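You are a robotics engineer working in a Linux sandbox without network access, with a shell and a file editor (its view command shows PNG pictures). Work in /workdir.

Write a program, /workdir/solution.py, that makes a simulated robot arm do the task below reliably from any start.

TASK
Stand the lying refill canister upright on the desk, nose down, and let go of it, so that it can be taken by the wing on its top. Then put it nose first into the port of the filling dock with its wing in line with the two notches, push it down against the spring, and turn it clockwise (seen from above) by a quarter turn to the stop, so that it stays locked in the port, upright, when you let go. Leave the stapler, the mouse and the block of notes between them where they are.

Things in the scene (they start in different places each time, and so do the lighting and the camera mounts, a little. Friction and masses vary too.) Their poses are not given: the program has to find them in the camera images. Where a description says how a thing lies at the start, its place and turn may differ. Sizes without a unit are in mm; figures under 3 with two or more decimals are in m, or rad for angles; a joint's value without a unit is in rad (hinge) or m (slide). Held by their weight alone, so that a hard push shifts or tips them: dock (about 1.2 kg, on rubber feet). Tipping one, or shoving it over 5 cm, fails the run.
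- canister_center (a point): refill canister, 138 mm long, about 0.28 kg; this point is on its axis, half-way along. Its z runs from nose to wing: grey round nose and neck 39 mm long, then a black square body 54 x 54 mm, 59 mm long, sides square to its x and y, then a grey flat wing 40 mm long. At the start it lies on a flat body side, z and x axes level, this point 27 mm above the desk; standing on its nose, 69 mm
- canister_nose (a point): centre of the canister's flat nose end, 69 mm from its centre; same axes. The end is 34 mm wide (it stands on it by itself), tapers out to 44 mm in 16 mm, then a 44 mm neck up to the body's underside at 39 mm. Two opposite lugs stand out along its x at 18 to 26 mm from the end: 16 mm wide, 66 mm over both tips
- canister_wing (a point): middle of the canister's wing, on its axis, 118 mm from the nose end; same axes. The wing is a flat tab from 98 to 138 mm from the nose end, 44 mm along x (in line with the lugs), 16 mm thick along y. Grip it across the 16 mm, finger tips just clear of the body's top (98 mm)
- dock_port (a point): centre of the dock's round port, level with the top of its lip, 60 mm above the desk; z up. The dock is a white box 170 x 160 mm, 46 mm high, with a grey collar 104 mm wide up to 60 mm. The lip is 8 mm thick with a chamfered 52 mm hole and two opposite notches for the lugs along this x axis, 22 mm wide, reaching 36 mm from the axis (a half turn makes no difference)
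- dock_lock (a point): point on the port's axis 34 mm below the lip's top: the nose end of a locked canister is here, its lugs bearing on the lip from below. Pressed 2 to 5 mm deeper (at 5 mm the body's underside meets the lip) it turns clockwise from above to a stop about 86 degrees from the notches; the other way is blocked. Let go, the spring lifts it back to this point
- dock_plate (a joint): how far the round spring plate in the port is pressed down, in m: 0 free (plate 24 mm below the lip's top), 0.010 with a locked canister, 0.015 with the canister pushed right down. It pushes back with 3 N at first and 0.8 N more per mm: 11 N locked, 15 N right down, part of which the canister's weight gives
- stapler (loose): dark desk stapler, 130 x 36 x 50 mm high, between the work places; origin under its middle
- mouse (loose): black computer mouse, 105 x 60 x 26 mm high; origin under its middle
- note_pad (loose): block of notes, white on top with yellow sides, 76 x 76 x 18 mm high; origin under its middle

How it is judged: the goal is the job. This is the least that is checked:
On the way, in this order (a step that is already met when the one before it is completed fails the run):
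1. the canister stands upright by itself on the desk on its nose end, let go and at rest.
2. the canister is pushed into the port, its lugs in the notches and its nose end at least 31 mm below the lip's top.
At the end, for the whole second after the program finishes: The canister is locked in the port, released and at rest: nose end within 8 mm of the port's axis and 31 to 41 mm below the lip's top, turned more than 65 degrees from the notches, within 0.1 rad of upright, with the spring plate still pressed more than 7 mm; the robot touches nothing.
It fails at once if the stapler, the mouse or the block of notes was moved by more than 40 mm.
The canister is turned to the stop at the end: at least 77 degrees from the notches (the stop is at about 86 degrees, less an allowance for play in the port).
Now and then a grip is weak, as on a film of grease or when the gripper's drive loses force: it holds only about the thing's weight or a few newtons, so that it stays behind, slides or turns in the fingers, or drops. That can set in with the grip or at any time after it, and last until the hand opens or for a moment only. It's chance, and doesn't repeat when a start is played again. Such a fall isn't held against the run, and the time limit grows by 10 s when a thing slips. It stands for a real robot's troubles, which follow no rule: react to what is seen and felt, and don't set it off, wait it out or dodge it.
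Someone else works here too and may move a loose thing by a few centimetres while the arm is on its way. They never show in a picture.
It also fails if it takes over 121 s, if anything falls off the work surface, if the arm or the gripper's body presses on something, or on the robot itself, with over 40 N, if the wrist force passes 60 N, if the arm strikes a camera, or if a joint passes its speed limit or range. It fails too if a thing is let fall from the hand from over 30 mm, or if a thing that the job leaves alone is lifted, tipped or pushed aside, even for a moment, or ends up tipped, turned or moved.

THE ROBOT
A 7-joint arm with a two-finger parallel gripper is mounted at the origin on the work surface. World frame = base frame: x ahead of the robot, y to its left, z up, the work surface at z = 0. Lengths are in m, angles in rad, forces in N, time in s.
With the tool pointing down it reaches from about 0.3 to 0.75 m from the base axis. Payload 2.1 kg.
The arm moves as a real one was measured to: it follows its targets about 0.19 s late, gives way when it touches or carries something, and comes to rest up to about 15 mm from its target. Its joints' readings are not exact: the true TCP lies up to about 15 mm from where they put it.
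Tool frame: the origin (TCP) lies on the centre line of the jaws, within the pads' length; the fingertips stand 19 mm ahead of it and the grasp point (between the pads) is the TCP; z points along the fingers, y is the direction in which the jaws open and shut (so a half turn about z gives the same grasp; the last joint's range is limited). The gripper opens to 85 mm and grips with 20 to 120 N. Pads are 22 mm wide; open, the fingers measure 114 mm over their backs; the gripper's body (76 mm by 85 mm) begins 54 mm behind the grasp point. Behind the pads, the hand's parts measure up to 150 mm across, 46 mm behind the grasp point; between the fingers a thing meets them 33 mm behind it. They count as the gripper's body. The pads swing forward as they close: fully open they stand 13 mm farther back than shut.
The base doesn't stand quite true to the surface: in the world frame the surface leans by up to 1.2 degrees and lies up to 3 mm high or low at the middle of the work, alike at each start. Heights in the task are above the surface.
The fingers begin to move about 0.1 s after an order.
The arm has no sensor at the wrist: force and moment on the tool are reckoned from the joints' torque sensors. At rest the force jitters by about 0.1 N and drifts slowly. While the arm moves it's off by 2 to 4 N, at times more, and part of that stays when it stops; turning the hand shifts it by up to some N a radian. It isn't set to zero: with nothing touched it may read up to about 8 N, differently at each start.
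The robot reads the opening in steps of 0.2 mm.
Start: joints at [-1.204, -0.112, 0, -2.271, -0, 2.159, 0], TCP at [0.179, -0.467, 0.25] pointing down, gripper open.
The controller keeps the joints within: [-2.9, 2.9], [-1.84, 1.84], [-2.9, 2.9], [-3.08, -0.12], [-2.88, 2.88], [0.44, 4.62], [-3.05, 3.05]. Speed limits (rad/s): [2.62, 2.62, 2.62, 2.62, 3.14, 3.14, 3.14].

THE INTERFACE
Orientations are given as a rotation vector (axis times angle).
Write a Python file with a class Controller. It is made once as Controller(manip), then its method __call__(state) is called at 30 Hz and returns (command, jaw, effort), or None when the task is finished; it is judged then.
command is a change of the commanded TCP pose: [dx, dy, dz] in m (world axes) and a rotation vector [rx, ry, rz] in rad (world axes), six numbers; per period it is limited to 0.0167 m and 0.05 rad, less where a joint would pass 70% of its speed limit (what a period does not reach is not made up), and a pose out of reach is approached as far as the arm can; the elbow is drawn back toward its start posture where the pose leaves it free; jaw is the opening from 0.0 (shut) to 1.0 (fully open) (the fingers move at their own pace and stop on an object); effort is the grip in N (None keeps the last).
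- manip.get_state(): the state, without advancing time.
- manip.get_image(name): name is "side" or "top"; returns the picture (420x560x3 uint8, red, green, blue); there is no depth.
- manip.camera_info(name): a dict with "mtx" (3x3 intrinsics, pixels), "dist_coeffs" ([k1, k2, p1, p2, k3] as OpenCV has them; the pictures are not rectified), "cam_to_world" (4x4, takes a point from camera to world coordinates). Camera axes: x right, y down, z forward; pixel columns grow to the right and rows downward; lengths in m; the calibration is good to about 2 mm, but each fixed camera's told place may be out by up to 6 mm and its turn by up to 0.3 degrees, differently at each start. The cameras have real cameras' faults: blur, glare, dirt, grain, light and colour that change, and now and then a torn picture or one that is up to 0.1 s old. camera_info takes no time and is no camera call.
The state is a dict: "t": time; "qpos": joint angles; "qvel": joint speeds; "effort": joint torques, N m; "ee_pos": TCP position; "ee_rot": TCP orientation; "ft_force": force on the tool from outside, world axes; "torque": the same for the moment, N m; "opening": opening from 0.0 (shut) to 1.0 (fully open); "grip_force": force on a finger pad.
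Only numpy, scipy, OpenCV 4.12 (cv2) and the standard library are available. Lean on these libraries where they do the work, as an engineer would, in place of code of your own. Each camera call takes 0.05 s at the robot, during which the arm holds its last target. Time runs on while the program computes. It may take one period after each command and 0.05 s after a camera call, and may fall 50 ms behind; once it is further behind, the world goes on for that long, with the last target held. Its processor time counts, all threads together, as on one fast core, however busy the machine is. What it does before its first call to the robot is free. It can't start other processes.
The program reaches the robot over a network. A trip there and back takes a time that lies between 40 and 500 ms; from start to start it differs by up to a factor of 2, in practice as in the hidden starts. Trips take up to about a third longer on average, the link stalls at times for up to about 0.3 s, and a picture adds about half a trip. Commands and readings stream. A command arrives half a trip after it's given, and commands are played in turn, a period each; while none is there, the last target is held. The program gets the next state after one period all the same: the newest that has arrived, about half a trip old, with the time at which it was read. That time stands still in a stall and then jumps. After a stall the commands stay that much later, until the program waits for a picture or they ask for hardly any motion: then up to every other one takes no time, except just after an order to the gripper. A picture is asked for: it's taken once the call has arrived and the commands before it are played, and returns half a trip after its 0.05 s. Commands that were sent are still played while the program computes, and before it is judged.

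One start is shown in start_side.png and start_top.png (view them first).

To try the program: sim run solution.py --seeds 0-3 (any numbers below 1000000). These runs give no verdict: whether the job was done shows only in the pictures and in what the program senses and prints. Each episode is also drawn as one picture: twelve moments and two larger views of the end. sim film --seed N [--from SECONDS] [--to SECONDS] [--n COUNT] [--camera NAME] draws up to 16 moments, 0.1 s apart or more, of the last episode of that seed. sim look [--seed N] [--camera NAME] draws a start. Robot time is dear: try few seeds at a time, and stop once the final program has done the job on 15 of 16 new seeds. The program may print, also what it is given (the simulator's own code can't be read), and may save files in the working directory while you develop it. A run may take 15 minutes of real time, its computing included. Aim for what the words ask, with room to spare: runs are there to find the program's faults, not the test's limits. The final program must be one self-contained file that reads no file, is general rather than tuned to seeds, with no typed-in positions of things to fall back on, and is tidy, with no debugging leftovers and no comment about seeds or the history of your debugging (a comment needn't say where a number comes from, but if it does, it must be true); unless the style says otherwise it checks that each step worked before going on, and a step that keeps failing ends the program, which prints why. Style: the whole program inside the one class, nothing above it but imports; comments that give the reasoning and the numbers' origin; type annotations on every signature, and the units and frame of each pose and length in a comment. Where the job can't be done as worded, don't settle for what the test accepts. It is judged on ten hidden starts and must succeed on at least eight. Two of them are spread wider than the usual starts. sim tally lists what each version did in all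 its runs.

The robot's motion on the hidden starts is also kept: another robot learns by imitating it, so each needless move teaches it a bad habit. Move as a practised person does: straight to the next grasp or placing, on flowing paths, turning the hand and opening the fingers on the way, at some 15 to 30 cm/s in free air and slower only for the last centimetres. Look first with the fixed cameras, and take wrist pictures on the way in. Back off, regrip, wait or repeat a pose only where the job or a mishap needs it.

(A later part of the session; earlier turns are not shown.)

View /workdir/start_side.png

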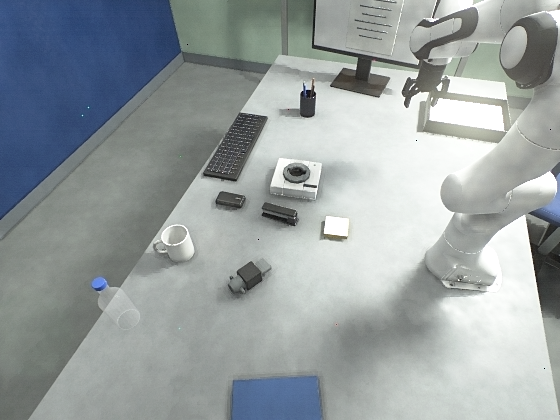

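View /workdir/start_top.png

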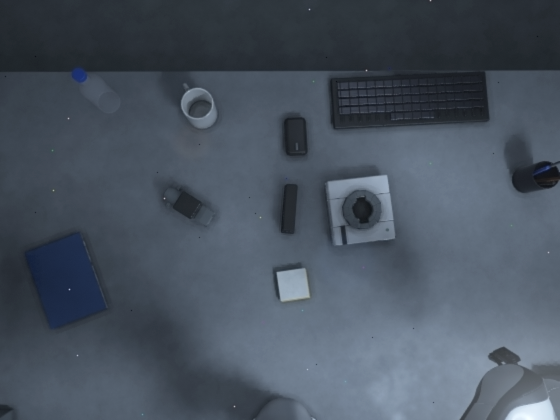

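```bash
cd /workdir; mkdir -p parts; cat > parts/a_head.py <<'E'
from collections.abc import Callable, Generator, Sequence
from itertools import product
from typing import Any, NamedTuple

import cv2
import numpy as np
from scipy.ndimage import map_coordinates
from scipy.spatial import ConvexHull
from scipy.spatial.transform import Rotation


class Controller:
    """Stands the canister up, takes it by the wing and locks it in the dock.

    Units are m, rad, s and N unless a comment says otherwise. A pose is a 4x4 matrix from a
    thing's own frame to the world (base) frame. The frames:
      hand      the tool frame: z along the fingers, y the way the jaws move
      canister  origin at canister_center, z from nose to wing, x along the lugs
      dock      origin on the desk under the port, z up, x along the notches
      desk      the world frame, leaned and raised so that z = 0 is the true surface

    The cameras and the joints are each off by up to about 10 mm, while the lugs have 3 mm of
    play. So one Kalman filter estimates all these errors along with the poses of the things.
    It is fed with the edges of the dock, the canister and the hand itself in the pictures, and
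    with what contacts prove (the canister is centred in the jaws, it rests on the desk).
    """

    class Shape(NamedTuple):
        """Convex solids, with sample points on their edges (m, the thing's own frame)."""
        corners: list[np.ndarray]  # vertices of each solid
        tones: np.ndarray          # brightness class of each solid
        planes: np.ndarray         # faces: outward normal and offset
        first: np.ndarray          # index of each solid's first face
        points: np.ndarray         # edge samples
        along: np.ndarray          # direction of the edge at each sample
        faces: np.ndarray          # normals of the two faces that meet at each sample

    class View(NamedTuple):
        """One rectified picture, reduced to its gradient (about 1 long on a clear edge)."""
        camera: str
        gradient: np.ndarray

    class Edges(NamedTuple):
        """The edge samples of a thing that one camera should see."""
        points: np.ndarray   # m, the thing's own frame
        normals: np.ndarray  # unit vectors in the picture, toward the brighter side
        signed: np.ndarray   # False where either side may be the brighter one
        weights: np.ndarray

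    class Failure(Exception):
        """A step keeps failing, so the program ends."""

    class Mishap(Exception):
        """A step went wrong in a way that looking again and repeating it can mend."""

    Steps = Generator[np.ndarray, None, Any]  # yields one command a period

    # ---- The things (m), from the task's description.
    HALF_LENGTH = 0.069   # canister's centre to either end
    HALF_BODY = 0.027     # half the side of its square body
    BODY_TOP = 0.029      # canister frame z of the body's top, 98 mm from the nose end
    WING_THICKNESS = 0.016
    LIP_HEIGHT = 0.060    # dock frame z of the lip's top
    BLACK, GREY, WHITE, ARM = range(4)  # brightness classes; the desk is grey

    # ---- The arm: Franka's modified Denavit-Hartenberg table (a, d, alpha). With this tool
    # length it reproduces the reported TCP pose from the reported joint angles.
    LINKS = ((0, 0.333, 0), (0, 0, -np.pi / 2), (0, 0.316, np.pi / 2), (0.0825, 0, np.pi / 2),
             (-0.0825, 0.384, -np.pi / 2), (0, 0, np.pi / 2), (0.088, 0, np.pi / 2))
    TOOL_LENGTH = 0.2614
    JOINT_MIN = np.array([-2.9, -1.84, -2.9, -3.08, -2.88, 0.44, -3.05])
    JOINT_MAX = np.array([2.9, 1.84, 2.9, -0.12, 2.88, 4.62, 3.05])
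    JOINT_SPEED = np.array([2.62, 2.62, 2.62, 2.62, 3.14, 3.14, 3.14])
    STROKE = 0.085
    PERIOD = 1 / 30

    # ---- The filter's state. Six numbers are a shift (m) and a rotation vector (rad).
    CAMERA = {"top": slice(0, 6), "side": slice(6, 12)}  # error of the told pose, camera frame
    JOINTS = slice(12, 19)    # error of the joint readings
    DESK = slice(19, 22)      # height in the middle of the work, lean about world x and y
    DOCK = slice(22, 25)      # x, y and yaw, desk frame
    CANISTER = slice(25, 31)  # departure from self.anchor, canister frame
    # Spreads at the start: about half the largest errors that the task states.
    SPREAD = np.array(([0.003] * 3 + [0.003] * 3) * 2 + [0.005] * 7 + [0.002, 0.01, 0.01]
                      + [1.0] * 9)
    WORK_MIDDLE = np.array([0.525, 0.0, 0.0])  # world frame, half-way through the arm's reach
E
cat > parts/c_geom.py <<'E'

    # ------------------------------------------------------------------ geometry

    @staticmethod
    def _pose(shift: Sequence[float] = (0, 0, 0), turn: Sequence[float] = (0, 0, 0)) -> np.ndarray:
        """Pose from a position (m) and a rotation vector (rad), both in the parent frame."""
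        pose = np.eye(4)
        pose[:3, :3] = cv2.Rodrigues(np.array(turn, float))[0]
        pose[:3, 3] = shift
        return pose

    @staticmethod
    def _step(start: np.ndarray, end: np.ndarray) -> np.ndarray:
        """Shift (m) and rotation vector (rad) from one pose to another, in the parent's axes."""
        turn = end[..., :3, :3] @ np.swapaxes(start[..., :3, :3], -1, -2)
        return np.concatenate([end[..., :3, 3] - start[..., :3, 3],
                               Rotation.from_matrix(turn).as_rotvec()], axis=-1)

    @classmethod
    def _stepped(cls, pose: np.ndarray, step: Sequence[float]) -> np.ndarray:
        """The pose shifted, and turned about its own origin, by a step in the parent's axes."""
        moved = cls._pose(turn=step[3:]) @ pose
        moved[:3, 3] = pose[:3, 3] + step[:3]
        return moved

    @staticmethod
    def _apply(pose: np.ndarray, points: np.ndarray) -> np.ndarray:
        """Points (m) from the pose's own frame to its parent frame."""
        return points @ pose[:3, :3].T + pose[:3, 3]

    @classmethod
    def _links(cls, joints: np.ndarray) -> np.ndarray:
        """World poses of the seven links and the hand, for one or many sets of joint angles."""
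        a, d, alpha = np.array(cls.LINKS).T
        c, s, ca, sa = np.cos(joints), np.sin(joints), np.cos(alpha), np.sin(alpha)
        links = np.zeros(joints.shape[:-1] + (8, 4, 4))
        rows = ((c, -s, 0, a), (s * ca, c * ca, -sa, -d * sa), (s * sa, c * sa, ca, d * ca))
        for i, j in product(range(3), range(4)):
            links[..., :7, i, j] = rows[i][j]
        links[..., 7, :, :] = np.eye(4)
        links[..., 7, 2, 3] = cls.TOOL_LENGTH
        links[..., 3, 3] = 1
        for i in range(1, 8):
            links[..., i, :, :] = links[..., i - 1, :, :] @ links[..., i, :, :]
        return links

    # ------------------------------------------------------------------ shapes

    @staticmethod
    def _box(x: Sequence[float], y: Sequence[float], z: Sequence[float]) -> np.ndarray:
        """Corners of a box with the given bounds (any unit and frame)."""
        return np.array(list(product(x, y, z)), float)

    @staticmethod
    def _rings(rings: Sequence[tuple[float, float]], sides: int = 16) -> np.ndarray:
        """Corners of a round solid about z, from (radius, z) pairs (any unit and frame)."""
        angles = np.arange(sides) * 2 * np.pi / sides
        return np.array([(r * np.cos(a), r * np.sin(a), z) for r, z in rings for a in angles])

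    @classmethod
    def _shape(cls, solids: Sequence[tuple[np.ndarray, int]]) -> Shape:
        """Shape from (corners in mm, tone) pairs. Edges are sampled every 5 mm, about 2 px."""
        corners, planes, points, along, faces = [], [], [], [], []
        for solid, _ in solids:
            hull = ConvexHull(solid / 1000)
            corners.append(hull.points)
            planes.append(np.unique(hull.equations.round(6), axis=0))
            for i, k in product(range(len(hull.simplices)), range(3)):
                normals = hull.equations[[i, hull.neighbors[i, k]], :3]
                if i < hull.neighbors[i, k] and normals[0] @ normals[1] < 0.9999:
                    a, b = hull.points[np.delete(hull.simplices[i], k)]
                    length = np.linalg.norm(b - a)
                    count = round(length / 0.005)
                    points += [a + (b - a) * (n + 0.5) / count for n in range(count)]
                    along += [(b - a) / length] * count
                    faces += [normals] * count
        first = np.cumsum([0] + [len(p) for p in planes[:-1]])
        return cls.Shape(corners, np.array([tone for _, tone in solids]), np.vstack(planes), first,
                         np.array(points), np.array(along), np.array(faces))

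    @classmethod
    def _canister_shape(cls) -> Shape:
        """Body, wing, nose and lugs as the task describes them (mm, canister frame)."""
        return cls._shape([(cls._box((-27, 27), (-27, 27), (-30, 29)), cls.BLACK),
                           (cls._box((-22, 22), (-8, 8), (29, 69)), cls.GREY),
                           (cls._rings([(17, -69), (22, -53), (22, -30)]), cls.GREY),
                           (cls._box((-33, 33), (-8, 8), (-51, -43)), cls.GREY)])

    @classmethod
    def _dock_shape(cls) -> Shape:
        """Box, dark port and collar (mm, dock frame). The pictures show a twelve-sided collar."""
        solids = [(cls._box((-85, 85), (-80, 80), (0, 46)), cls.WHITE),
                  (cls._rings([(40, 45), (40, 46.3)], 12), cls.BLACK)]
        for k in range(12):
            inner = [(36, 46), (36, 60)] if k % 6 == 0 else [(26, 52), (26, 56), (30, 60)]
            segment = [(r / np.cos(np.pi / 12) * np.cos(a), r / np.cos(np.pi / 12) * np.sin(a), z)
                       for r, z in inner + [(52, 46), (52, 60)]
                       for a in np.radians([30 * k - 15, 30 * k + 15])]
            solids.append((np.array(segment), cls.GREY))
        return cls._shape(solids)

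    @classmethod
    def _hand_shape(cls, gap: float) -> Shape:
        """The gripper with its pads `gap` (m) apart (mm, hand frame).

        The sizes are those of a Robotiq 2F-85, which fit both the task's figures and the
        pictures. Each finger is a parallelogram of bars with pins at the (y, z) points below.
        """
        inner, outer = np.array([13.2, -82.7]), np.array([30.6, -88.7])
        swing = np.arcsin((500 * gap - 5.5) / 57.5)
        knuckle = inner + 57.5 * np.array([np.sin(swing), np.cos(swing)])
        crank = outer + 31.8 * np.array([np.sin(swing + 1.0), np.cos(swing + 1.0)])
        heel = knuckle + (18, -6.5)
        bars = ((inner, knuckle, 18), (outer, crank, 9), (crank, heel, 14), (heel, knuckle, 13))
        pin = cls._rings([(6.5, 0)], 8)[:, :2]
        finger = [np.array([(x, *p) for x in (-half, half) for p in np.vstack([a + pin, b + pin])])
                  for a, b, half in bars]
        finger.append(cls._box((-11, 11), (500 * gap, 500 * gap + 7.5), knuckle[1] + (0, 44.5)))
        palm = np.vstack([cls._box((-30, 30), (-36, 36), (-112, -90)),
                          cls._box((-18, 18), (-17, 17), (-70,))])
        solids = [cls._rings([(37.5, -154), (37.5, -108)]), palm]
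        solids += [part * (1, side, 1) for part in finger for side in (1, -1)]
        return cls._shape([(solid, cls.BLACK) for solid in solids])

    @classmethod
    def _arm_shapes(cls) -> dict[int, Shape]:
        """Generous hulls of the links that may hide the work (mm, each link's own frame)."""
        hulls = {2: [cls._rings([(70, -320), (70, 0)], 8), cls._box((-60, 145), (-60, 115), (-90, 60))],
                 3: [cls._box((-145, 60), (-60, 130), (-60, 115))],
                 4: [cls._rings([(64, -270), (64, -170)], 8),
                     np.vstack([cls._box((-55, 55), (-20, 70), (-200,)),
                                cls._box((-55, 55), (35, 132), (-70, 55))])],
                 5: [cls._rings([(56, -48), (56, 58)], 8),
                     cls._rings([(54, -85), (54, 55)], 8)[:, [0, 2, 1]] * (1, -1, 1) + (88, 0, 0),
                     cls._box((0, 88), (-50, 50), (-48, 48))],
                 6: [cls._rings([(49, 50), (49, 109)], 8),
                     np.vstack([cls._rings([(36, 60), (36, 98)], 8) + (k, k, 0) for k in (0, 42)])]}
        return {link: cls._shape([(hull, cls.ARM) for hull in parts]) for link, parts in hulls.items()}

    # ------------------------------------------------------------------ the filter

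    def _desk(self, x: np.ndarray) -> np.ndarray:
        """World pose of the desk frame under the filter state x."""
        height, *lean = x[self.DESK]
        return self._pose(self.WORK_MIDDLE + (0, 0, height), (*lean, 0)) @ self._pose(-self.WORK_MIDDLE)

    def _dock(self, x: np.ndarray) -> np.ndarray:
        """World pose of the dock under the filter state x."""
        *place, yaw = x[self.DOCK]
        return self._desk(x) @ self._pose((*place, 0), (0, 0, yaw))

    def _hand(self, x: np.ndarray) -> np.ndarray:
        """True world pose of the hand, now, under the filter state x."""
        return self._links(self.state["qpos"] + x[self.JOINTS])[7]

    def _canister(self, x: np.ndarray) -> np.ndarray:
        """World pose of the canister under the filter state x."""
        return self.carrier(x) @ self.anchor @ self._pose(*x[self.CANISTER].reshape(2, 3))

    def _camera(self, name: str, x: np.ndarray) -> np.ndarray:
        """True world pose of a camera under the filter state x."""
        return self.cameras[name]["cam_to_world"] @ self._pose(*x[self.CAMERA[name]].reshape(2, 3))

    def _slopes(self, function: Callable[[np.ndarray], np.ndarray]) -> np.ndarray:
        """Jacobian of a function of the filter state, at the present estimate."""
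        value = function(self.x)
        return np.stack([(function(self.x + h) - value) / 1e-5 for h in 1e-5 * np.eye(len(self.x))], -1)

    def _constrain(self, error: Callable[[np.ndarray], np.ndarray], spread: Sequence[float]) -> None:
        """Kalman update with the fact that `error` is zero, give or take `spread`."""
        slopes = self._slopes(error)
        gain = self.cov @ slopes.T @ np.linalg.inv(slopes @ self.cov @ slopes.T + np.diag(spread) ** 2)
        self.x = self.x - gain @ error(self.x)
        self.cov = self.cov - gain @ slopes @ self.cov

    def _loosen(self, part: slice, spread: Sequence[float]) -> None:
        """Allow for an unknown change of about `spread` in a part of the state."""
        self.cov[part, part] += np.diag(spread) ** 2

    def _set_canister(self, pose: np.ndarray, spread: Sequence[float]) -> None:
        """Start the canister's estimate afresh at a world pose (spread in the canister frame)."""
        self.anchor = np.linalg.inv(self.carrier(self.x)) @ pose
        self.x[self.CANISTER] = 0
        self.cov[self.CANISTER] = self.cov[:, self.CANISTER] = 0
        self._loosen(self.CANISTER, spread)

    def _hand_over(self, carrier: Callable[[np.ndarray], np.ndarray]) -> None:
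        """From now on the canister moves with `carrier`; what is known of its pose is kept."""
        anchor = np.linalg.inv(carrier(self.x)) @ self._canister(self.x)

        def restated(x: np.ndarray) -> np.ndarray:
            departure = self._step(np.eye(4), np.linalg.inv(carrier(x) @ anchor) @ self._canister(x))
            return np.concatenate([x[:self.CANISTER.start], departure])

        slopes = self._slopes(restated)
        self.x, self.cov = restated(self.x), slopes @ self.cov @ slopes.T
        self.carrier, self.anchor = carrier, anchor
E
cat > parts/d_vision.py <<'E'

    # ------------------------------------------------------------------ vision

    def _view(self, camera: str) -> View:
        """Take a picture. The gradient is scaled locally, so exposure and shade drop out."""
        info = self.cameras[camera]
        grey = self.manip.get_image(camera).mean(axis=2, dtype=np.float32)
        self.state = self.manip.get_state()
        grey = cv2.GaussianBlur(cv2.undistort(grey, info["mtx"], info["dist_coeffs"]), (0, 0), 0.7)
        gradient = np.dstack([cv2.Scharr(grey, -1, *axis, scale=1 / 32) for axis in ((1, 0), (0, 1))])
        size = np.hypot(gradient[..., 0], gradient[..., 1])
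        # Most of a picture is flat, so the median gradient measures the grain.
        floor = 2 * np.median(size[::3, ::3]) + 0.01 * cv2.blur(grey, (15, 15)) + 0.05
        return self.View(camera, gradient / (cv2.dilate(size, np.ones((3, 3))) + floor)[..., None])

    def _pixels(self, camera: str, points: np.ndarray, x: np.ndarray) -> np.ndarray:
        """Column and row of world points (m) in the rectified picture, under the filter state x."""
        pose = self._camera(camera, x)
        rays = (points - pose[:3, 3]) @ pose[:3, :3] @ self.cameras[camera]["mtx"].T
        return rays[..., :2] / rays[..., 2:]

    def _rays(self, camera: str, pixels: np.ndarray) -> np.ndarray:
        """World directions through pixels, scaled to 1 m of depth."""
        rays = np.column_stack([pixels, np.ones(len(pixels))]) @ np.linalg.inv(self.cameras[camera]["mtx"]).T
        return rays @ self._camera(camera, self.x)[:3, :3].T

    def _robot(self, joints: np.ndarray, opening: float) -> list[tuple[Shape, np.ndarray]]:
        """The hand and the links, with their world poses, at the given readings."""
        links = self._links(joints + self.x[self.JOINTS])
        return [(self.hand_shapes[round(opening * (len(self.hand_shapes) - 1))], links[7])] + [
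            (shape, links[i]) for i, shape in self.arm_shapes.items()]

    def _cast(self, scene: list[tuple[Shape, np.ndarray]], eye: np.ndarray,
              rays: np.ndarray) -> tuple[np.ndarray, np.ndarray]:
        """Depth (m) and tone of what rays from `eye` (world frame) meet first in the scene."""
        depth, tone = np.full(len(rays), 9.0), np.full(len(rays), self.GREY)
        for shape, pose in scene:
            normals = shape.planes[:, :3] @ pose[:3, :3].T
            closing = normals @ rays.T + 1e-12
            crossing = -(normals @ (eye - pose[:3, 3]) + shape.planes[:, 3])[:, None] / closing
            enter = np.maximum.reduceat(np.where(closing < 0, crossing, 0), shape.first)
            leave = np.minimum.reduceat(np.where(closing > 0, crossing, 9), shape.first)
            enter[enter > leave] = 9.0
            tone = np.where(enter.min(0) < depth, shape.tones[enter.argmin(0)], tone)
            depth = np.minimum(depth, enter.min(0))
        return depth, tone

    def _edges(self, camera: str, shape: Shape, pose: np.ndarray,
               others: Sequence[tuple[Shape, np.ndarray]] = ()) -> Edges:
        """The edges that a shape at a world pose shows, among other shapes at theirs."""
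        eye = self._camera(camera, self.x)[:3, 3]
        facing = np.einsum("nkd,nd->nk", shape.faces, self._apply(np.linalg.inv(pose), eye) - shape.points) > 0
        sharp = np.einsum("nd,nd->n", shape.faces[:, 0], shape.faces[:, 1]) < 0.6
        chosen = (facing[:, 0] != facing[:, 1]) | (facing.all(1) & sharp)
        points, world = shape.points[chosen], self._apply(pose, shape.points[chosen])
        pixels = self._pixels(camera, world, self.x)
        along = self._pixels(camera, self._apply(pose, points + 0.005 * shape.along[chosen]), self.x) - pixels
        length = np.linalg.norm(along, axis=1) + 1e-9
        normals = along[:, ::-1] * (1, -1) / length[:, None]
        # One ray at the edge tells whether it is hidden; one a pixel to each side, how it looks.
        rays = self._rays(camera, np.vstack([pixels, pixels + normals, pixels - normals]))
        depth, tone = (a.reshape(3, -1) for a in self._cast([(shape, pose), *others], eye, rays))
        own_depth = np.linalg.norm(world - eye, axis=1) / np.linalg.norm(rays[:len(world)], axis=1)
        signed = tone[1] != tone[2]
        crease = (abs(depth[1] + depth[2] - 2 * own_depth) > 0.003) & (tone[1] != self.BLACK)
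        seen = (depth[0] > own_depth - 0.001) & (tone != self.ARM).all(0) & (signed | crease)
        seen &= ((pixels > 0) & (pixels < self.PICTURE_SIZE)).all(1)
        normals[tone[1] < tone[2]] *= -1
        weights = np.where(signed, 1.0, 0.5) * np.minimum(length / 2, 1)
        return self.Edges(points[seen], normals[seen], signed[seen], weights[seen])

    def _unhidden(self, view: View) -> View:
        """The view with the robot blanked out, so that its edges can't attract a search."""
        mask = np.ones(view.gradient.shape[:2], np.uint8)
        for shape, pose in self._robot(self.state["qpos"], self.state["opening"]):
            for corners in shape.corners:
                outline = self._pixels(view.camera, self._apply(pose, corners), self.x)
                cv2.fillConvexPoly(mask, cv2.convexHull(outline.round().astype(np.int32)), 0)
        return self.View(view.camera, view.gradient * cv2.erode(mask, np.ones((3, 3)))[..., None])

    def _votes(self, view: View, edges: Edges, pixels: np.ndarray, reach: int) -> np.ndarray:
        """Summed edge strength for each shift of the edges by up to `reach` px, as [row, column]."""
        size = 2 * reach + 1
        corners = pixels.round().astype(int) - reach
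        inside = ((corners >= 0) & (corners + size <= self.PICTURE_SIZE)).all(1)
        windows = np.lib.stride_tricks.sliding_window_view(view.gradient, (size, size), (0, 1))
        strength = np.einsum("ndij,nd->nij", windows[corners[inside, 1], corners[inside, 0]],
                             edges.normals[inside].astype(np.float32))
        strength = np.maximum(strength, -strength * ~edges.signed[inside, None, None])
        return np.tensordot(edges.weights[inside].astype(np.float32), strength ** 2, 1)

    def _search(self, views: Sequence[View], shape: Shape, poses: Sequence[np.ndarray],
                shifts: np.ndarray, slack: int) -> tuple[float, np.ndarray]:
        """Score and world pose of the best among `poses`, each tried at all world `shifts` (m).

        The cameras may disagree by `slack` px. The score is the mean squared edge strength.
        """
        best = (-1.0, poses[0])
        for pose in poses:
            total, weight = np.zeros(len(shifts)), 1e-9
            for view in views:
                edges = self._edges(view.camera, shape, pose)
                moves = self._pixels(view.camera, pose[:3, 3] + shifts, self.x)
                moves = (moves - self._pixels(view.camera, pose[:3, 3], self.x)).round().astype(int)
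                reach = abs(moves).max() + slack
                pixels = self._pixels(view.camera, self._apply(pose, edges.points), self.x)
                votes = cv2.dilate(self._votes(view, edges, pixels, reach), np.ones((2 * slack + 1,) * 2))
                total += votes[moves[:, 1] + reach, moves[:, 0] + reach]
                weight += edges.weights.sum()
            if total.max() / weight > best[0]:
                best = (total.max() / weight, self._stepped(pose, (*shifts[total.argmax()], 0, 0, 0)))
        return best

    def _fit(self, views: Sequence[View], shape: Shape, locate: Callable[[np.ndarray], np.ndarray],
             others: Sequence[tuple[Shape, np.ndarray]] = ()) -> float:
        """Update the filter with a thing's edges; `locate` gives its world pose from the state.

        Returns the share of the expected edges that were found. A poor fit changes nothing.
        """
        sightings = []
        for view in views:
            edges = self._edges(view.camera, shape, locate(self.x), others)
            if edges.weights.sum() < self.FEWEST_EDGES:
                continue

            def project(x: np.ndarray, camera: str = view.camera, points: np.ndarray = edges.points) -> np.ndarray:
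                return self._pixels(camera, self._apply(locate(x), points), x)

            # Begin at the likeliest shift of the whole outline that the filter allows.
            slopes, reach = self._slopes(project), 9
            spread = slopes.mean(0) @ self.cov @ slopes.mean(0).T + np.eye(2)
            shifts = np.mgrid[-reach:reach + 1, -reach:reach + 1][::-1].reshape(2, -1).T
            doubt = np.einsum("ni,ij,nj->n", shifts, np.linalg.inv(spread), shifts)
            votes = self._votes(view, edges, project(self.x), reach).ravel() / edges.weights.sum()
            sightings.append((view, edges, project, np.einsum("nd,ndk->nk", edges.normals, slopes),
                              shifts[np.argmax(votes - 0.015 * doubt)]))
        if not sightings:
            return 0.0

        # Iterated Kalman update: each sample seeks the strongest edge across it, ever nearer.
        x, prior = self.x, np.linalg.inv(self.cov)
        across = np.arange(-3, 3.01, 0.25)  # px
        for round_, width in enumerate((2.0, 2.0, 1.5, 1.5, 1.0, 1.0, 1.0)):
            information, pull, found, expected = prior.copy(), prior @ (self.x - x), 0.0, 0.0
            for view, edges, project, slopes, shift in sightings:
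                shift = shift * (round_ == 0)
                probes = (project(x) + shift)[:, None] + across[:, None] * edges.normals[:, None]
                gradient = cv2.remap(view.gradient, probes.astype(np.float32), None, cv2.INTER_CUBIC)
                strength = np.einsum("nkd,nd->nk", gradient, edges.normals)
                strength = np.maximum(strength, -strength * ~edges.signed[:, None]) ** 2
                peaks = strength * (strength >= cv2.dilate(strength, np.ones((1, 5))))
                peaks = peaks * np.exp(-0.5 * (across / width) ** 2)
                weights = edges.weights * peaks.max(1)
                misses = across[peaks.argmax(1)] + edges.normals @ shift
                information += slopes.T * weights @ slopes / self.EDGE_NOISE ** 2
                pull += slopes.T @ (weights * misses) / self.EDGE_NOISE ** 2
                found, expected = found + weights.sum(), expected + edges.weights.sum()
            x = x + np.linalg.solve(information, pull)
        if found / expected >= self.GOOD_FIT:
            self.x, self.cov = x, np.linalg.inv(information)
        return found / expected

    def _spots(self, view: View, outline: np.ndarray, yaws: Sequence[float], count: int) -> list[np.ndarray]:
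        """Poses (desk frame) within reach where a level outline (m) is darker inside than outside.

        The view must be the top one: there an outline looks the same all over the desk.
        """
        middle = self.WORK_MIDDLE + (0, 0, outline[0, 2])
        maps = []
        for yaw in yaws:
            pixels = self._pixels(view.camera, self._apply(self._pose(self.WORK_MIDDLE, (0, 0, yaw)), outline), self.x)
            pixels -= self._pixels(view.camera, middle, self.x)
            half = int(abs(pixels).max()) + 3
            patch = np.ones((2 * half + 1,) * 2, np.uint8)
            cv2.fillConvexPoly(patch, ((pixels + half) * 16).round().astype(np.int32), 0, shift=4)
            kernel = np.dstack(np.gradient(cv2.GaussianBlur(patch.astype(np.float32), (0, 0), 0.7))[::-1])
            maps.append(sum(cv2.filter2D(view.gradient[..., k], -1, kernel[..., k]) for k in (0, 1)))
        score = np.max(maps, axis=0)
        rows, columns = np.nonzero(score >= cv2.dilate(score, np.ones((15, 15))))
        eye, rays = self._camera(view.camera, self.x)[:3, 3], self._rays(view.camera, np.c_[columns, rows])
        places = eye + rays * (middle[2] - eye[2]) / rays[:, 2:]
        radius = np.hypot(places[:, 0], places[:, 1])
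        ranking = np.where((radius > self.REACH[0]) & (radius < self.REACH[1]), score[rows, columns], 0)
        return [self._pose((*places[i, :2], 0), (0, 0, yaws[np.argmax([m[rows[i], columns[i]] for m in maps])]))
                for i in np.argsort(-ranking)[:count]]

    def _find_dock(self, views: Sequence[View]) -> bool:
        """Find the dock anywhere in reach: its collar is a dark disc on the white box."""
        desk, still = self._desk(self.x), np.zeros((1, 3))
        collar = self._rings([(0.053, self.LIP_HEIGHT - 0.005)], 24)
        spots = [desk @ spot for spot in self._spots(views[0], collar, [0.0], 3)]
        _, pose = self._search(views[:1], self.dock_shape, spots, still, 2)
        turned = [pose @ self._pose(turn=(0, 0, yaw)) for yaw in np.radians(np.arange(-90, 90, 6))]
        _, pose = self._search(views[:1], self.dock_shape, turned, still, 2)
        # The box is nearly square, so both cameras decide which way the notches run.
        turned = [pose @ self._pose(turn=(0, 0, yaw)) for yaw in np.radians([-3, 0, 3, 87, 90, 93])]
        _, pose = self._search(views, self.dock_shape, turned, still, 7)
        self.x[self.DOCK] = self._step(np.eye(4), np.linalg.inv(desk) @ pose)[[0, 1, 5]]
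        self.cov[self.DOCK] = self.cov[:, self.DOCK] = 0
        self._loosen(self.DOCK, (0.02, 0.02, 0.1))
        return self._fit(views, self.dock_shape, self._dock) >= self.GOOD_FIT

    def _find_canister(self, views: Sequence[View], rests: Sequence[np.ndarray]) -> bool:
        """Find the canister anywhere in reach, in one of the `rests` poses (desk frame).

        However it rests, the top of its body is a dark square to the top camera.
        """
        square = np.array([(1, 1, 2), (1, -1, 2), (-1, -1, 2), (-1, 1, 2)]) * self.HALF_BODY * (1.04, 1.04, 1)
        desk, port = self._desk(self.x), self._dock(self.x)[:3, 3]
        spots = [desk @ spot for spot in self._spots(views[0], square, np.radians(np.arange(0, 90, 10)), 7)]
        poses = [spot @ self._pose(turn=(0, 0, quarter * np.pi / 2)) @ rest
                 for spot in spots if np.linalg.norm(spot[:3, 3] - port) > 0.08
                 for quarter in range(4) for rest in rests]
        _, pose = self._search(views, self.canister_shape, poses, self._grid(desk, 0.006), 2)
        return self._fit_resting(views, pose)

    @staticmethod
    def _grid(frame: np.ndarray, reach: float) -> np.ndarray:
        """World shifts (m) of up to `reach` in the xy plane of a frame, 2 mm (under 1 px) apart."""
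        ticks = np.arange(-reach, reach + 1e-6, 0.002)
        shifts = np.array(list(product(ticks, ticks, [0])))
        return shifts[np.linalg.norm(shifts, axis=1) <= reach + 1e-6] @ frame[:3, :3].T

    def _fit_resting(self, views: Sequence[View], pose: np.ndarray) -> bool:
        """Refine a rough world pose of the canister at rest, free only to slide and to yaw."""
        self.carrier = self._desk
        up = abs(pose[:3, :3].T @ self._desk(self.x)[:3, 2]) > 0.7
        self._set_canister(pose, np.r_[np.where(up, 0.0005, 0.006), np.where(up, 0.15, 0.005)])
        others = self._robot(self.state["qpos"], self.state["opening"]) + [(self.dock_shape, self._dock(self.x))]
        return self._fit(views, self.canister_shape, self._canister, others) >= self.GOOD_FIT

    def _fit_hand(self, views: Sequence[View]) -> None:
        """Learn the joints' errors from where the hand shows. Unseen, it stays as estimated."""
        (shape, _), *others = self._robot(self.state["qpos"], self.state["opening"])
        others += [(self.dock_shape, self._dock(self.x)), (self.canister_shape, self._canister(self.x))]
        self._fit(views, shape, self._hand, others)
E
cat > parts/b_init.py <<'E'
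    PICTURE_SIZE = (560, 420)
    FEWEST_EDGES = 12
    EDGE_NOISE = 1.5
    GOOD_FIT = 0.2
    REACH = (0.25, 0.8)
    def __init__(self, manip):
        self.canister_shape, self.dock_shape = self._canister_shape(), self._dock_shape()
        self.hand_shapes = [self._hand_shape(g) for g in np.linspace(0, self.STROKE, 44)]
        self.arm_shapes = self._arm_shapes()
        self.reset(manip)
    def reset(self, manip):
        self.manip=manip
        self.cameras={n:manip.camera_info(n) for n in self.CAMERA}
        self.x=np.zeros(31); self.cov=np.diag(self.SPREAD**2)
        self.carrier=self._desk; self.anchor=np.eye(4)
        self.state=manip.get_state()
E
cat > dev.py <<'E'
import os
os.environ['OMP_NUM_THREADS']=os.environ['OPENBLAS_NUM_THREADS']='1'
import numpy as np, cv2, pickle, time
cv2.setNumThreads(1)
np.set_printoptions(precision=2,suppress=True,linewidth=200)
class Fake:
    def __init__(s,info,im=None,st=None): s.info,s.im,s.st=info,im,st
    def camera_info(s,n): return s.info[n]
    def get_image(s,n): return s.im[n]
    def get_state(s): return s.st
def load(seed):
    d=pickle.load(open(f'data/s{seed}.pkl','rb'))
    return Fake({c:d[c+'_info'] for c in('top','side')},{c:d[c][0] for c in('top','side')},d['state'])
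def tile(c,cam,img,items,centre,r=45,k=4,label=''):
    i=c.cameras[cam]; img=cv2.undistort(img,i['mtx'],i['dist_coeffs'])
    u=np.clip(c._pixels(cam,centre,c.x).astype(int),0,(559,419))
    im=cv2.copyMakeBorder(img[:,:,::-1],r,r,r,r,0)[u[1]:u[1]+2*r,u[0]:u[0]+2*r]
    im=cv2.resize((255*np.clip(im/(np.percentile(im,99.5)+1),0,1)**.7).astype(np.uint8),None,fx=k,fy=k,interpolation=cv2.INTER_CUBIC)
    for shape,pose,others in items:
        e=c._edges(cam,shape,pose,others)
        for q,s in zip(c._pixels(cam,c._apply(pose,e.points),c.x),e.signed):
            cv2.circle(im,tuple(((q-u+r+.5)*k).astype(int)),1,(0,0,255) if s else (0,200,0),-1)
    cv2.putText(im,label,(3,14),0,.5,(0,255,255),1)
    return im
def sheet(t,n,f='z.png'):
    t=t+[t[0]*0]*(-len(t)%n)
    cv2.imwrite(f,np.vstack([np.hstack(t[i:i+n]) for i in range(0,len(t),n)]))
E
cat > t1.py <<'E'
from dev import *
exec(''.join(open('parts/'+f).read() for f in('a_head.py','b_init.py','c_geom.py','d_vision.py')))
t=time.time();c=Controller(load(0));print(time.time()-t)
of=c._fit
def fit(*a,**k):
    r=of(*a,**k);print('fit %.2f'%r,end=' ');return r
c._fit=fit
T=[];D=[]
for s in range(18):
    m=load(s);c.reset(m);t=time.time()
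    v=[c._view(n) for n in('top','side')];t0=time.time()
    c._find_dock(v);t1=time.time()
    c._find_canister(v,[c._pose((0,0,.027),(np.pi/2,0,0))]);t2=time.time()
    P=c._canister(c.x)
    print(s,'t %.2f %.2f %.2f'%(t0-t,t1-t0,t2-t1),c.x[c.DOCK]*(1,1,57.3),P[:2,3],'nose dir %.0f'%np.degrees(np.arctan2(-P[1,2],-P[0,2])),c.x[c.DESK]*(1e3,57.3,57.3))
    for n in('top','side'):
        T.append(tile(c,n,m.im[n],[(c.canister_shape,P,[])],P[:3,3],r=38,label=str(s)))
        D.append(tile(c,n,m.im[n],[(c.dock_shape,c._dock(c.x),[])],c._dock(c.x)[:3,3]+(0,0,.04),r=50,k=4,label=str(s)))
sheet(T,6);sheet(D[:16],4,'z2.png')
E
python3 t1.py
```

View /workdir/z.png

View /workdir/z2.png

```text
0.6175422668457031
fit 0.59 fit 0.42 0 t 0.02 0.22 0.23 [  0.51   0.29 -27.76] [ 0.5 -0.1] nose dir 29 [-2.15  0.31  0.29]
fit 0.64 fit 0.26 1 t 0.02 0.23 0.23 [ 0.61 -0.31 25.71] [0.78 0.03] nose dir -4 [-1.13  0.94  0.29]
fit 0.59 fit 0.37 2 t 0.02 0.23 0.22 [  0.64   0.28 -23.4 ] [ 0.47 -0.15] nose dir -127 [-1.33  0.36  0.19]
fit 0.54 fit 0.41 3 t 0.02 0.23 0.23 [ 0.57 -0.29  4.92] [0.49 0.18] nose dir 125 [-0.56 -0.04  0.04]
fit 0.56 fit 0.42 4 t 0.02 0.24 0.22 [  0.6    0.33 -24.12] [ 0.45 -0.2 ] nose dir 73 [-2.05  0.18  0.13]
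fit 0.61 fit 0.40 5 t 0.02 0.24 0.23 [  0.54  -0.3  -12.3 ] [0.6  0.27] nose dir -117 [-1.52  0.22  0.14]
fit 0.59 fit 0.43 6 t 0.02 0.24 0.22 [ 0.54  0.14 -7.11] [ 0.54 -0.16] nose dir 89 [-1.14  0.55  0.11]
fit 0.52 fit 0.43 7 t 0.02 0.24 0.23 [  0.5   -0.27 -15.65] [0.6  0.17] nose dir -125 [-1.01 -0.04  0.31]
fit 0.57 fit 0.41 8 t 0.02 0.24 0.22 [ 0.54  0.29 16.49] [ 0.58 -0.3 ] nose dir -118 [0.04 0.42 0.18]
fit 0.51 fit 0.41 9 t 0.02 0.23 0.24 [ 0.64 -0.17 15.94] [0.62 0.25] nose dir 113 [-0.73  0.4   0.36]
fit 0.59 fit 0.46 10 t 0.02 0.28 0.22 [  0.66   0.21 -20.28] [ 0.63 -0.15] nose dir 50 [-1.66  0.59  0.38]
fit 0.40 fit 0.38 11 t 0.02 0.25 0.23 [  0.52   0.22 -26.96] [ 0.53 -0.18] nose dir -108 [-0.81  0.06  0.18]
fit 0.61 fit 0.32 12 t 0.02 0.24 0.22 [  0.47  -0.23 -18.43] [0.76 0.03] nose dir -11 [-1.31  0.36  0.44]
fit 0.55 fit 0.42 13 t 0.02 0.23 0.21 [  0.61  -0.29 -13.56] [0.6  0.32] nose dir -89 [-1.32  0.37  0.1 ]
fit 0.64 fit 0.42 14 t 0.02 0.25 0.23 [ 0.64 -0.15 20.9 ] [0.49 0.15] nose dir 124 [-0.99  0.24  0.21]
fit 0.57 fit 0.46 15 t 0.02 0.21 0.20 [  0.47   0.25 -26.08] [ 0.59 -0.25] nose dir 32 [-1.23  0.57  0.06]
fit 0.58 fit 0.42 16 t 0.02 0.20 0.21 [ 0.58 -0.23 -8.62] [0.47 0.32] nose dir 27 [-0.82  0.06  0.08]
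fit 0.59 fit 0.41 17 t 0.02 0.18 0.21 [ 0.52  0.14 -7.52] [ 0.5  -0.22] nose dir -100 [-0.71  0.44  0.18]
```

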